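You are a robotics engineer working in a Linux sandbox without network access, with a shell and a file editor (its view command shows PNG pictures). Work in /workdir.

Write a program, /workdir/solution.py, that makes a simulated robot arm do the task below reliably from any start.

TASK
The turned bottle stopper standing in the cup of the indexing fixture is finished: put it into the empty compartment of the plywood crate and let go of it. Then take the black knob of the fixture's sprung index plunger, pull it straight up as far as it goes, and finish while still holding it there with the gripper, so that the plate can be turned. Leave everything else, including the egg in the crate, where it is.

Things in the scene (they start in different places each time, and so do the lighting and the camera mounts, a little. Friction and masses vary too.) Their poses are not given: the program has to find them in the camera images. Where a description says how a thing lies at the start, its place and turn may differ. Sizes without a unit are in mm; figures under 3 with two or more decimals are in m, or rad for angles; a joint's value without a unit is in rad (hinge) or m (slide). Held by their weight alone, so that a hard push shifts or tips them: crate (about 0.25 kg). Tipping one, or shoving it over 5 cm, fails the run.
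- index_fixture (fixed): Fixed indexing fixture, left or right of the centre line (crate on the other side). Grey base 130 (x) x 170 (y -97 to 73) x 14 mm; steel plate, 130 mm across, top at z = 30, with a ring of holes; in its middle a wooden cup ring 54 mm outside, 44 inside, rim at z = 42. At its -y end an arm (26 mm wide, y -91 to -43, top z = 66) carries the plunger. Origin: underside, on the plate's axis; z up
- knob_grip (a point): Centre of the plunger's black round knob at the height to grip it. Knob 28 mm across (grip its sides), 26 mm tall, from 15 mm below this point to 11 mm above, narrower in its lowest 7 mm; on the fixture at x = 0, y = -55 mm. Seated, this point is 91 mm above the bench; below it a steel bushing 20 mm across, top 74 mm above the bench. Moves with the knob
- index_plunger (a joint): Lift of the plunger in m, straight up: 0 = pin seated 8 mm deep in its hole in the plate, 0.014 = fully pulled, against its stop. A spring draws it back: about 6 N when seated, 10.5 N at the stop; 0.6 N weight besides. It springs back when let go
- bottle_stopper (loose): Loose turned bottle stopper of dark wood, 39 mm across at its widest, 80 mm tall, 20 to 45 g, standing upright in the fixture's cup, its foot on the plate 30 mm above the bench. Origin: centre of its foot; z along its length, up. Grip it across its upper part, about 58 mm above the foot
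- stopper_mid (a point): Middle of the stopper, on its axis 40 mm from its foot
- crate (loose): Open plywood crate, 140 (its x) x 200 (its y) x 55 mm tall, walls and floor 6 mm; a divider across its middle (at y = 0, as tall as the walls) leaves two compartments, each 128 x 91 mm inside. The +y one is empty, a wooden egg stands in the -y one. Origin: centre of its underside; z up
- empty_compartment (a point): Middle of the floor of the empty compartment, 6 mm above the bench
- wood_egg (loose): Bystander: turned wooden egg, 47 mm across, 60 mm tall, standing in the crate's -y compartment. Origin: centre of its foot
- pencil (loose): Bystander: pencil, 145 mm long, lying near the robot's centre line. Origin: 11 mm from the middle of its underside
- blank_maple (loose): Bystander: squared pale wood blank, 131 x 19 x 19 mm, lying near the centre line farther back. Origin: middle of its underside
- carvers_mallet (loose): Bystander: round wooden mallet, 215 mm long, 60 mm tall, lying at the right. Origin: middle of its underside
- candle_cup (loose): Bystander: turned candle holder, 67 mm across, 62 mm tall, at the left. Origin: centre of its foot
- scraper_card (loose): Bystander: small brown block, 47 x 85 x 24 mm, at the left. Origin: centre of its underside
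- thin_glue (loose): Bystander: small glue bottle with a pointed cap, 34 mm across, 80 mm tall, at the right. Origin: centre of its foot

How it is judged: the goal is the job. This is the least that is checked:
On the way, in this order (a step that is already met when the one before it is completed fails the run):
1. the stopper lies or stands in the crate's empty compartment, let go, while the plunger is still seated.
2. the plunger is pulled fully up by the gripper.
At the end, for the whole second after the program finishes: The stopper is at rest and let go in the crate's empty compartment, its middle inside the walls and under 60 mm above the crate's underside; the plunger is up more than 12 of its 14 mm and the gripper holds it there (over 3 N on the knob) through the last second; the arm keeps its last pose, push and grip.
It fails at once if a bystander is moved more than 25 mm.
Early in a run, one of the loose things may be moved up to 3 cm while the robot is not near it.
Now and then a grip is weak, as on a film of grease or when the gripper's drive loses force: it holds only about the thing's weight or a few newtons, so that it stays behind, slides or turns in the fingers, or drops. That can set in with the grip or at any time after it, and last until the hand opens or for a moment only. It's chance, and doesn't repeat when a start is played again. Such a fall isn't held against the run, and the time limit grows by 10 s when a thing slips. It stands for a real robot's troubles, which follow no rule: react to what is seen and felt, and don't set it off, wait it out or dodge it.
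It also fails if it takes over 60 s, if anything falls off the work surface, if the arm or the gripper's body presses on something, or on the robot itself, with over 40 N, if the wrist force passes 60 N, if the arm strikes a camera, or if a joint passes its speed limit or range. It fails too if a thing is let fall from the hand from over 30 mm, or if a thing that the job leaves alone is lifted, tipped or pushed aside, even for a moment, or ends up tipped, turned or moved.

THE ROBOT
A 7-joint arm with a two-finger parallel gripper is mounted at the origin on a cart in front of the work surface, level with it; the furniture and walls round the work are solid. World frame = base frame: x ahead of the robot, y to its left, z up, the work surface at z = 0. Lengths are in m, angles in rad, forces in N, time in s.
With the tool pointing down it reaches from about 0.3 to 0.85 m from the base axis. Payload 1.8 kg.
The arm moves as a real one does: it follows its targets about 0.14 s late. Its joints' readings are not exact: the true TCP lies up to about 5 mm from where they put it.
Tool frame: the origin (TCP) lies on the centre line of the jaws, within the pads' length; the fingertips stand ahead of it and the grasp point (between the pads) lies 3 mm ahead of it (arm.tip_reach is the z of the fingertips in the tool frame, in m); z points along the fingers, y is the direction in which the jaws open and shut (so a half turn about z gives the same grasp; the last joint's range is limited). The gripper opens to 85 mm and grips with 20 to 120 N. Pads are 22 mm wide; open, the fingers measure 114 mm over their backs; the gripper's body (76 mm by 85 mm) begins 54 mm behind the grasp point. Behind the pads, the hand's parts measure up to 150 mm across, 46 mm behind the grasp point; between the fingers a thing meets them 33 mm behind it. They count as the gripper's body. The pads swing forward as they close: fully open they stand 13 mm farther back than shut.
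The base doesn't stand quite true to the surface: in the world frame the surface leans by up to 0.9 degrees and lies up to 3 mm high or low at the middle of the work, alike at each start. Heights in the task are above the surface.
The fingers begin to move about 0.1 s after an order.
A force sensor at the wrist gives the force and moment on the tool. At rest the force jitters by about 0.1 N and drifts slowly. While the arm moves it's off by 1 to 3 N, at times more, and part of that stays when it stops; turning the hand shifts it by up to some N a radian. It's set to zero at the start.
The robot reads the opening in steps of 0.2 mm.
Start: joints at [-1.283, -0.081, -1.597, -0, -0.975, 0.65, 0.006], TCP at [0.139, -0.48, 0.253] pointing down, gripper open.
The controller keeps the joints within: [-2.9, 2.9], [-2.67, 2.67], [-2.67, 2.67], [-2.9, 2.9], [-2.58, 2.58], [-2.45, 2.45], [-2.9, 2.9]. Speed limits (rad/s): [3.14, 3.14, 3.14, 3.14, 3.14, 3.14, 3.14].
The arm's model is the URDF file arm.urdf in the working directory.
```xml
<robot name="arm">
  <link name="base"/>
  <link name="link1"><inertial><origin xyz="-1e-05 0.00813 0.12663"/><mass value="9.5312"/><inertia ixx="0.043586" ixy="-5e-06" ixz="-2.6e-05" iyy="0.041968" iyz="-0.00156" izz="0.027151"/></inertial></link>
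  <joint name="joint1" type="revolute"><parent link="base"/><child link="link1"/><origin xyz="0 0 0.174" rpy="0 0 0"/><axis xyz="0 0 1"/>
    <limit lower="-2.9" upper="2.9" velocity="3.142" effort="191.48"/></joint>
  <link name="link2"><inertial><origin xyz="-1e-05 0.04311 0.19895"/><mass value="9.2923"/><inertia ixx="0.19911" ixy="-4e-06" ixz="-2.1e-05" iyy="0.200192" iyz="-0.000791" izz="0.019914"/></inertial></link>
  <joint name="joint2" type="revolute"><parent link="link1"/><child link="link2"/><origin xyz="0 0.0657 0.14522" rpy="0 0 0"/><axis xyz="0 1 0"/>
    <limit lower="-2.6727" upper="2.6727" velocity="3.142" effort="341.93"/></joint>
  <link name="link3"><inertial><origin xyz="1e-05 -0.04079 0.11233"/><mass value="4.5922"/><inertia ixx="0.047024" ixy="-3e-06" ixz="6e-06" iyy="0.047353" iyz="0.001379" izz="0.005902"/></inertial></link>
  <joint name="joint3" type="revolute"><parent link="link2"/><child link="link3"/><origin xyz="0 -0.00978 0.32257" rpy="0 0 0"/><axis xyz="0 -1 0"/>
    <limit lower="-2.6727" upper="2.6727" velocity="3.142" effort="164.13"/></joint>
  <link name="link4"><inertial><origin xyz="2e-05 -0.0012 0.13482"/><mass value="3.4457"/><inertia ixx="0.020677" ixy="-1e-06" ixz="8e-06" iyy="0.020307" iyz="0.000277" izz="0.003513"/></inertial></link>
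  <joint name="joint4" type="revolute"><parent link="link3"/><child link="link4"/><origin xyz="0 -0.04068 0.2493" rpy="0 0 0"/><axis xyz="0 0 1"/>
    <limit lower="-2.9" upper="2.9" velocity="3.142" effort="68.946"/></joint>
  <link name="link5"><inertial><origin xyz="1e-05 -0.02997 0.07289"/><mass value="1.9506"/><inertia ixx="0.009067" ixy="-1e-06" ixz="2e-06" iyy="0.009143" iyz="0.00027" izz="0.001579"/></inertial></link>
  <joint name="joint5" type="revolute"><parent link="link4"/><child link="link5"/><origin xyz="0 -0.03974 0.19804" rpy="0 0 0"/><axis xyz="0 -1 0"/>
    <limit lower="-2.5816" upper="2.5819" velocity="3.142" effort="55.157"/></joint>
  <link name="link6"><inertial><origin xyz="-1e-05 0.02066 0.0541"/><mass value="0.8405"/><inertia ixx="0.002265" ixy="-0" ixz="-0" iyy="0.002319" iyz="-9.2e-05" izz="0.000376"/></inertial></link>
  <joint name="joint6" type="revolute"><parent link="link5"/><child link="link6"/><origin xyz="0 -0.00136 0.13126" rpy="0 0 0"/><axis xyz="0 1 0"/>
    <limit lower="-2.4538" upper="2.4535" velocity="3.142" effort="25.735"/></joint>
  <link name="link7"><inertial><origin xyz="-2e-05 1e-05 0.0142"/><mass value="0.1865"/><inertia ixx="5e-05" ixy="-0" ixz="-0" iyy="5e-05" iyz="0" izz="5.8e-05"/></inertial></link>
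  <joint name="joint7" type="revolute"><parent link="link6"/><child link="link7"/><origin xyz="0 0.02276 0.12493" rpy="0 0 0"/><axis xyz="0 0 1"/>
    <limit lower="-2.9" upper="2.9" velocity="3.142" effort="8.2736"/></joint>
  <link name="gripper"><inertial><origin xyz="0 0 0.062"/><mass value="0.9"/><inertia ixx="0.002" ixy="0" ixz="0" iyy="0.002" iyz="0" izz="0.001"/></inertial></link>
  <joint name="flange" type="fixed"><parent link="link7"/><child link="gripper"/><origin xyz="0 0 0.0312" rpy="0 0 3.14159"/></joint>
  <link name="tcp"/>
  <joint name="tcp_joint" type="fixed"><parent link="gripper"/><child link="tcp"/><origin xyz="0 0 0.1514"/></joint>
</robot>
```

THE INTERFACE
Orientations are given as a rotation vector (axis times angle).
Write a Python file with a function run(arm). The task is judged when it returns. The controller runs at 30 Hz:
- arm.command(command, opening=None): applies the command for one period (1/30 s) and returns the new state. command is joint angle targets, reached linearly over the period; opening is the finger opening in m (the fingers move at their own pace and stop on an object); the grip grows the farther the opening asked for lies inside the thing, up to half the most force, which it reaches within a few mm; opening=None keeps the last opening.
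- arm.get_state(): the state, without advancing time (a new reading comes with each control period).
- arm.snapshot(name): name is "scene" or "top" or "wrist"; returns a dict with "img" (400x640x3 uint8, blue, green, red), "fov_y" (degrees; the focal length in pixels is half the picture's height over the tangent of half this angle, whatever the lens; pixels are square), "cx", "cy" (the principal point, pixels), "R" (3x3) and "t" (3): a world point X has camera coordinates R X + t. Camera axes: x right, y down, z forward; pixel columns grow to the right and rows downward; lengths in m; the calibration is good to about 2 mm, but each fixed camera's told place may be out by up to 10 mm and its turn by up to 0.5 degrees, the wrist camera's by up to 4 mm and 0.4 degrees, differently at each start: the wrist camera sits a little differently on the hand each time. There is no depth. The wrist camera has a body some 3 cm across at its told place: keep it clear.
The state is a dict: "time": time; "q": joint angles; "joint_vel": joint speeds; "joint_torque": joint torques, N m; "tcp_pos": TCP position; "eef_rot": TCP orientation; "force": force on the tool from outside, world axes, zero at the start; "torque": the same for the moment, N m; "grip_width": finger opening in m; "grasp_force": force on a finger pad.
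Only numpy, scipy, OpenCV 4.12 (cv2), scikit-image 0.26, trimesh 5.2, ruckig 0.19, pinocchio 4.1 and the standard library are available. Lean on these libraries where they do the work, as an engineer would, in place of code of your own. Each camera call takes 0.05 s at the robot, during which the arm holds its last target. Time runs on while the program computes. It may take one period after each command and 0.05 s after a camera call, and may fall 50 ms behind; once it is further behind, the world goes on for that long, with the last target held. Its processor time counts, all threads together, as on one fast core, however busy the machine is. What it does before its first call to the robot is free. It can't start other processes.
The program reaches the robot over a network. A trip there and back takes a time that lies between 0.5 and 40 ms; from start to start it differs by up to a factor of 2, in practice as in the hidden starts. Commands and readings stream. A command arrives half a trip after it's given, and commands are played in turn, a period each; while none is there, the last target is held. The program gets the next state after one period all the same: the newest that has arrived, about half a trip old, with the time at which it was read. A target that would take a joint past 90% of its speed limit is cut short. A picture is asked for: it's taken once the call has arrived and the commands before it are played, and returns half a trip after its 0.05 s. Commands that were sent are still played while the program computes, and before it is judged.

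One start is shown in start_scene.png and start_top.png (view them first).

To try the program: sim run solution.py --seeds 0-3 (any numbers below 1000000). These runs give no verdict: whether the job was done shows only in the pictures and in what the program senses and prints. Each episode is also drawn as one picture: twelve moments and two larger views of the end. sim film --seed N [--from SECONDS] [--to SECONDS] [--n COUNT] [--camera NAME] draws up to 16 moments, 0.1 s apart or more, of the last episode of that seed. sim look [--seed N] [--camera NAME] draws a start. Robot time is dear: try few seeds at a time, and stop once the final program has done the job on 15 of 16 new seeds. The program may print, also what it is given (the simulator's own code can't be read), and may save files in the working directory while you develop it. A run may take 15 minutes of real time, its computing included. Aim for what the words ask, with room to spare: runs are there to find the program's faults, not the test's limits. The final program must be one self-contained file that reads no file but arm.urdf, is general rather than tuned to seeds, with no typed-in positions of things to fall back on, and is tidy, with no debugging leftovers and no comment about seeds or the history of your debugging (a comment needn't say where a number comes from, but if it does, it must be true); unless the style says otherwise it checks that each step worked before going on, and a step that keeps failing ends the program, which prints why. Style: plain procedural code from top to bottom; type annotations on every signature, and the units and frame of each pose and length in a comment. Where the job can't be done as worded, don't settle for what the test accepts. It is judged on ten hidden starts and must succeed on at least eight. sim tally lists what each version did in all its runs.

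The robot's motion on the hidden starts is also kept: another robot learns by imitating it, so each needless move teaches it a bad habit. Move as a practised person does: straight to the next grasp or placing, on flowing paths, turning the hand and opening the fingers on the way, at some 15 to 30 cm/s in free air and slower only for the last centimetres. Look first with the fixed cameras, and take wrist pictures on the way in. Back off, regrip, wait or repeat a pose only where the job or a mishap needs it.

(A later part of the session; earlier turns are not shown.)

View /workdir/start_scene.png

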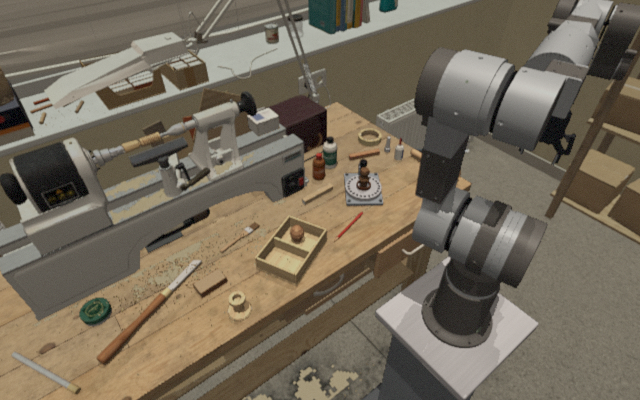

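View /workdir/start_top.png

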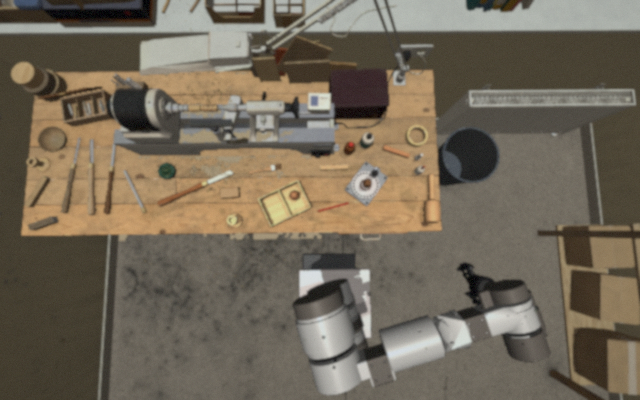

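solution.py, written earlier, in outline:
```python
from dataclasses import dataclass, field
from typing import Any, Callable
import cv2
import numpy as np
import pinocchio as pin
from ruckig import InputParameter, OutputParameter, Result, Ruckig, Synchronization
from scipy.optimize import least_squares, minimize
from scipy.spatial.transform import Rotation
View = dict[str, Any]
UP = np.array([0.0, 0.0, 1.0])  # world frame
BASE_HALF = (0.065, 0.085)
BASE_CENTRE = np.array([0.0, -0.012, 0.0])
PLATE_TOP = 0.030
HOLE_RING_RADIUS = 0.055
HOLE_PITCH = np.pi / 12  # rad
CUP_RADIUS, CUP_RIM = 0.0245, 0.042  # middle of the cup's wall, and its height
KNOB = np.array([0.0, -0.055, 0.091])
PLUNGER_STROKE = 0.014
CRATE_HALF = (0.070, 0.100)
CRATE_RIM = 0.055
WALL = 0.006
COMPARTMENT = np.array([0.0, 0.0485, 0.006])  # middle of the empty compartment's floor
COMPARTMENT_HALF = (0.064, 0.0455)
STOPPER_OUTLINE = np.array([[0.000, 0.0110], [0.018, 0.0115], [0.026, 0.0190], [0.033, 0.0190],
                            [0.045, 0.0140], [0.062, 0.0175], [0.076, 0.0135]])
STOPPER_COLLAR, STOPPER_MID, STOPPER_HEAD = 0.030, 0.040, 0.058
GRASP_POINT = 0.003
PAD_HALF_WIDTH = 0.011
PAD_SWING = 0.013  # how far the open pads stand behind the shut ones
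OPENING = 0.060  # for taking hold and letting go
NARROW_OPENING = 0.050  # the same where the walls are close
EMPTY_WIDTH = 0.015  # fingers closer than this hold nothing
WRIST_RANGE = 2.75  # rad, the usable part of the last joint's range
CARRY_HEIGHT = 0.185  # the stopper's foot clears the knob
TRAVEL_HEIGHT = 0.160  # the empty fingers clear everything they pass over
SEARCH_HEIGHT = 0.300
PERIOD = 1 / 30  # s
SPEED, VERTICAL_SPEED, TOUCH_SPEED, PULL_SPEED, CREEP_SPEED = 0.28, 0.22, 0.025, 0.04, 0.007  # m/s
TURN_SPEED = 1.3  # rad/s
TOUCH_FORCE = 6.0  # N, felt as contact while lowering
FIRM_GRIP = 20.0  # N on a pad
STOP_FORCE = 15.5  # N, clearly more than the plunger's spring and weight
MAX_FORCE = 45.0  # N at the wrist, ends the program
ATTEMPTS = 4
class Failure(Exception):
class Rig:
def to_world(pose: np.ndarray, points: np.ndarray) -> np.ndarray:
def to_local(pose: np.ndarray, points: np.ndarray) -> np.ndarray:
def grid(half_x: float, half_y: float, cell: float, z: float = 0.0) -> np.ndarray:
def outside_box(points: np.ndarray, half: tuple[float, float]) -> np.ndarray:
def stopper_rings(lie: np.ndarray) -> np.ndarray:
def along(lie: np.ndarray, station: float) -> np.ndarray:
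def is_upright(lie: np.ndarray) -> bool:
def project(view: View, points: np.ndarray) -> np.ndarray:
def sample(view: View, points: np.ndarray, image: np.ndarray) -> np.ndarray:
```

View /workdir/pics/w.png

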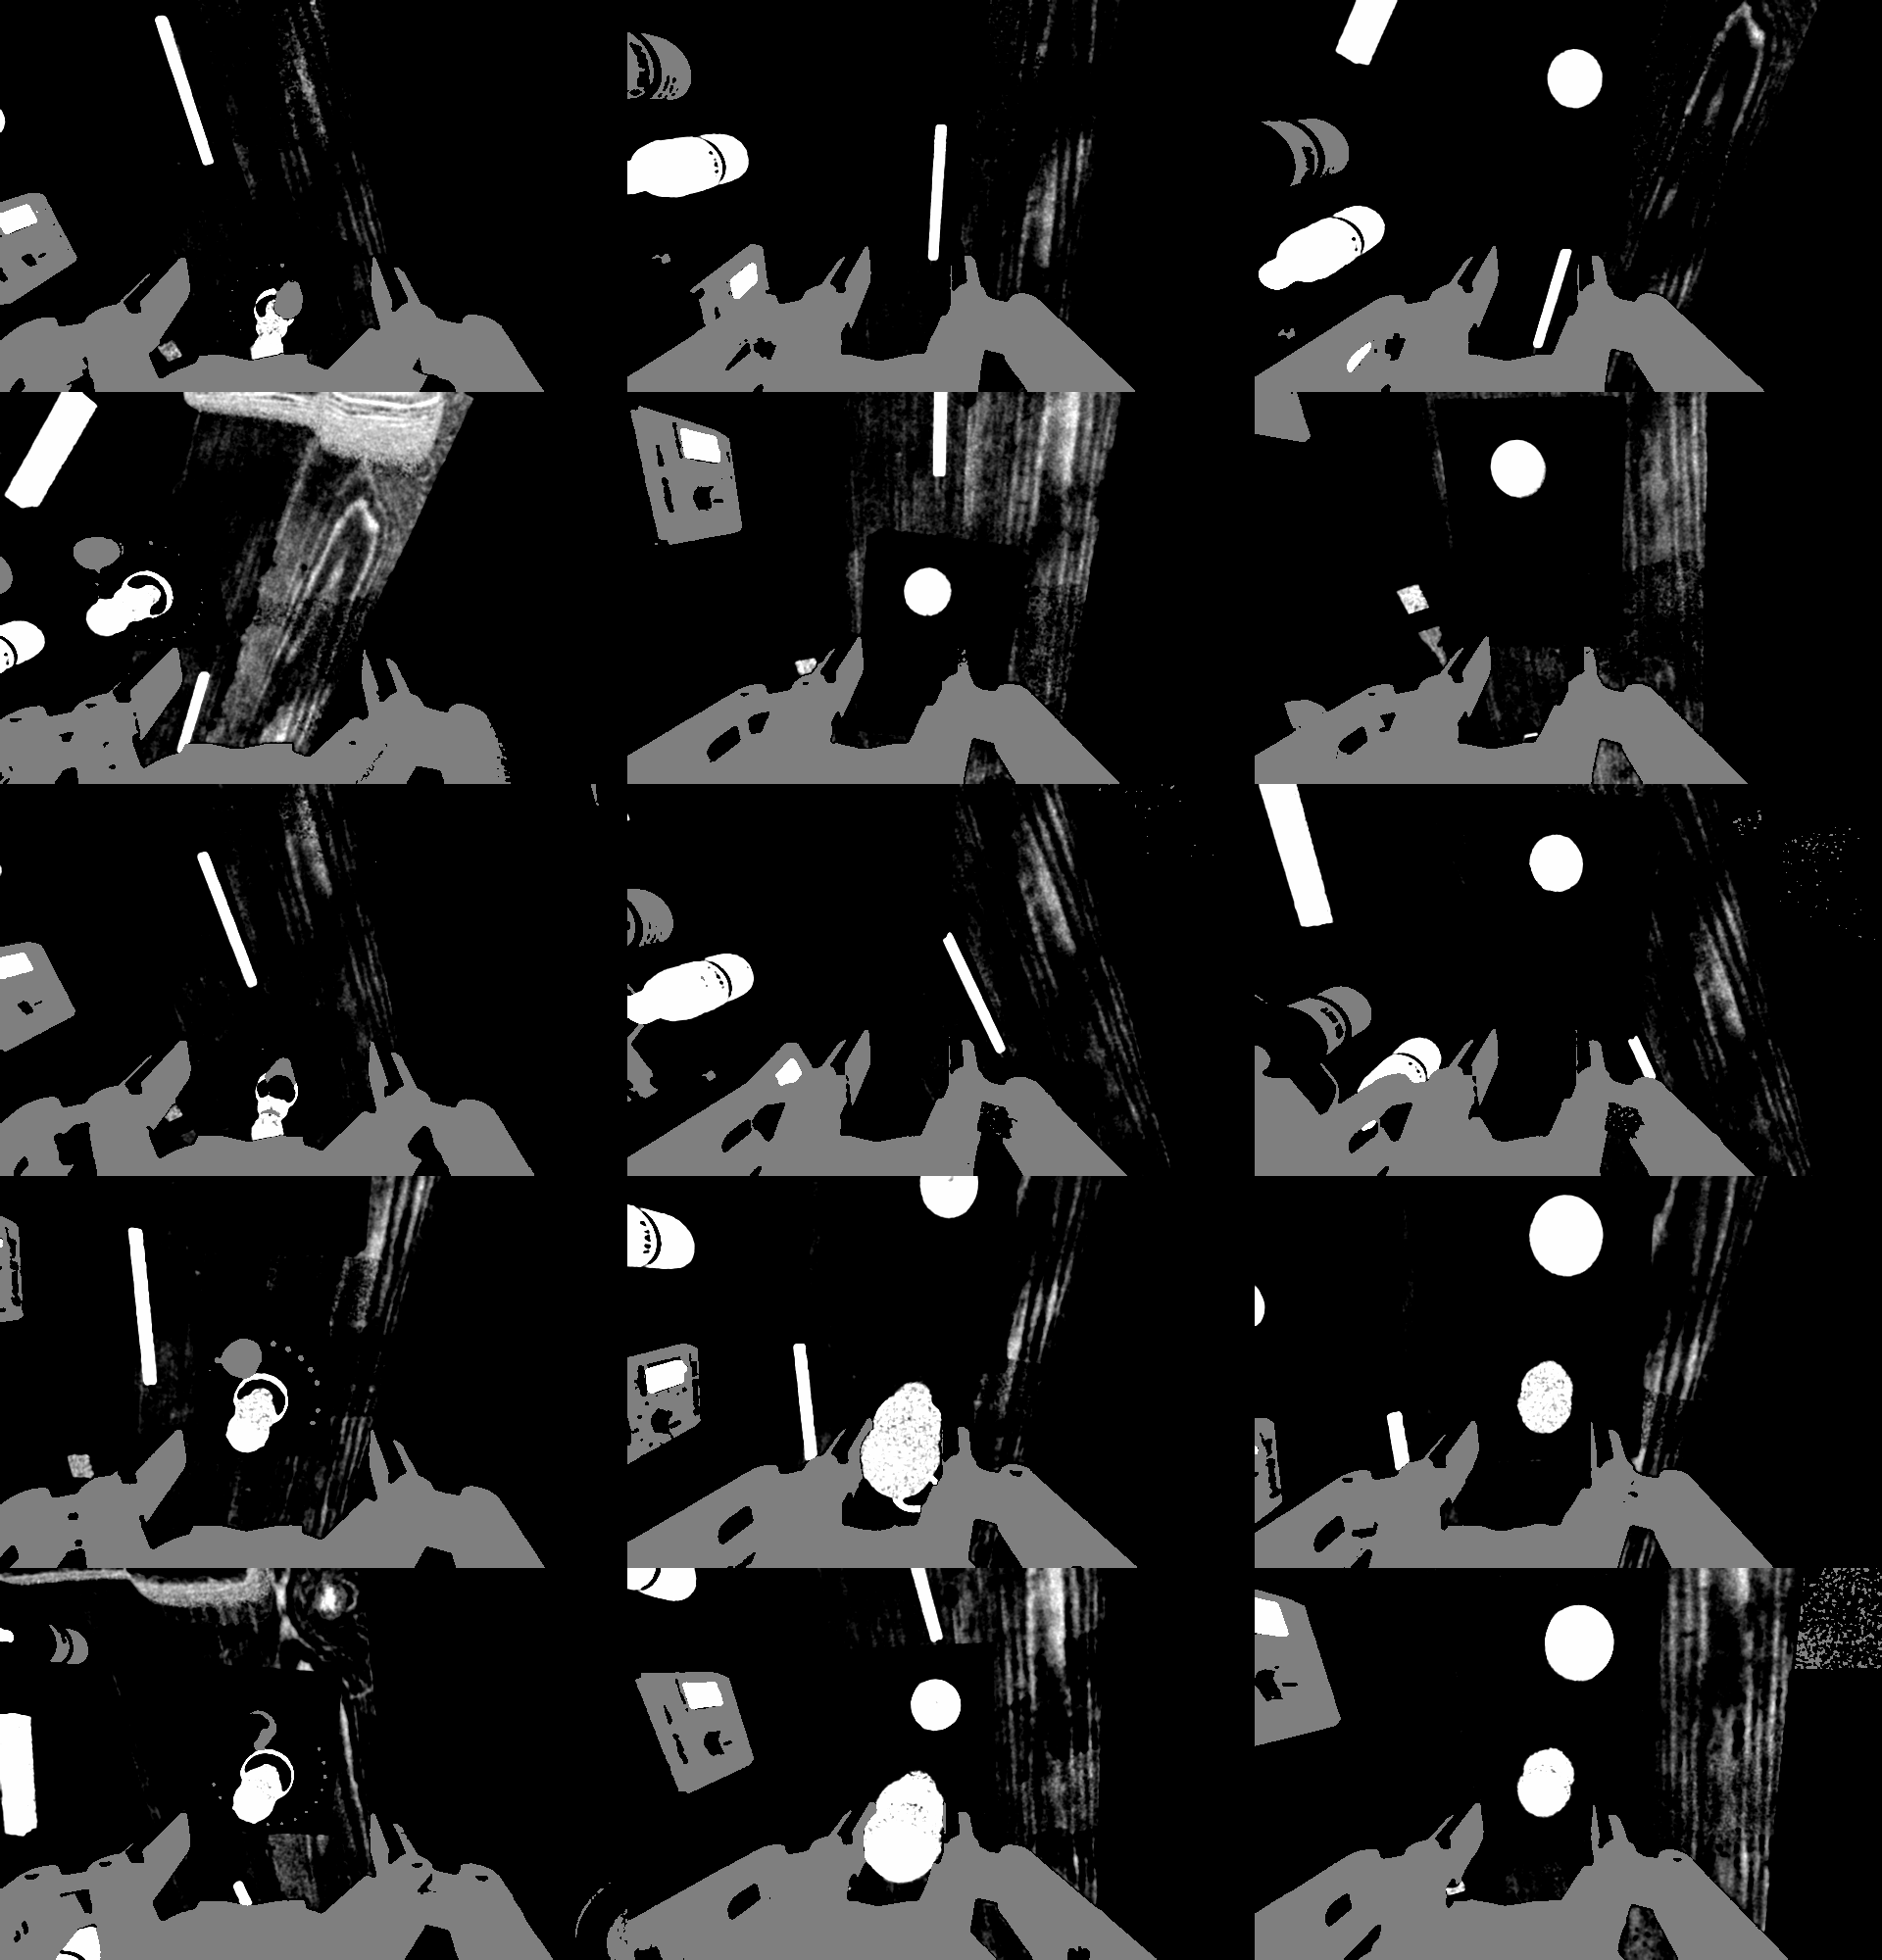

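```bash
cd /workdir; cat > dev/t2.py <<'E'
import sys;sys.path.insert(0,"/workdir")
import pickle
from solution import *
ims=[]
for n,ks in(("p1_709",(1,4,6)),("p1_314",(1,4,5)),("p1_746",(2,4,6)),("p2_615",(1,3,4)),("p2_231",(1,3,4))):
    d=pickle.load(open(f"data/{n}.pkl","rb"));r=[]
    for k in ks:
        im=cv2.GaussianBlur(d["pics"][k]["img"].astype(np.float32),(0,0),1.2)+1
        red=np.log(im[...,2]/im[...,1])
        if not r: b=np.median(red[im[...,2]>1.7*im[...,0]]);print(b)
        o=cv2.applyColorMap(np.clip((red-b)/.5*255,0,255).astype(np.uint8),cv2.COLORMAP_TURBO);o[im[...,2]<35]=0;r.append(o)
    ims.append(np.hstack(r))
bar=cv2.applyColorMap(np.tile(np.linspace(0,255,1920).astype(np.uint8),(30,1)),cv2.COLORMAP_TURBO);bar[:,::192]=0
cv2.imwrite("pics/w.png",np.vstack(ims+[bar]))
E
python3 dev/t2.py
```

View /workdir/pics/w.png

```text
0.23333594
0.28889173
0.2554102
0.22557455
0.24751125
```

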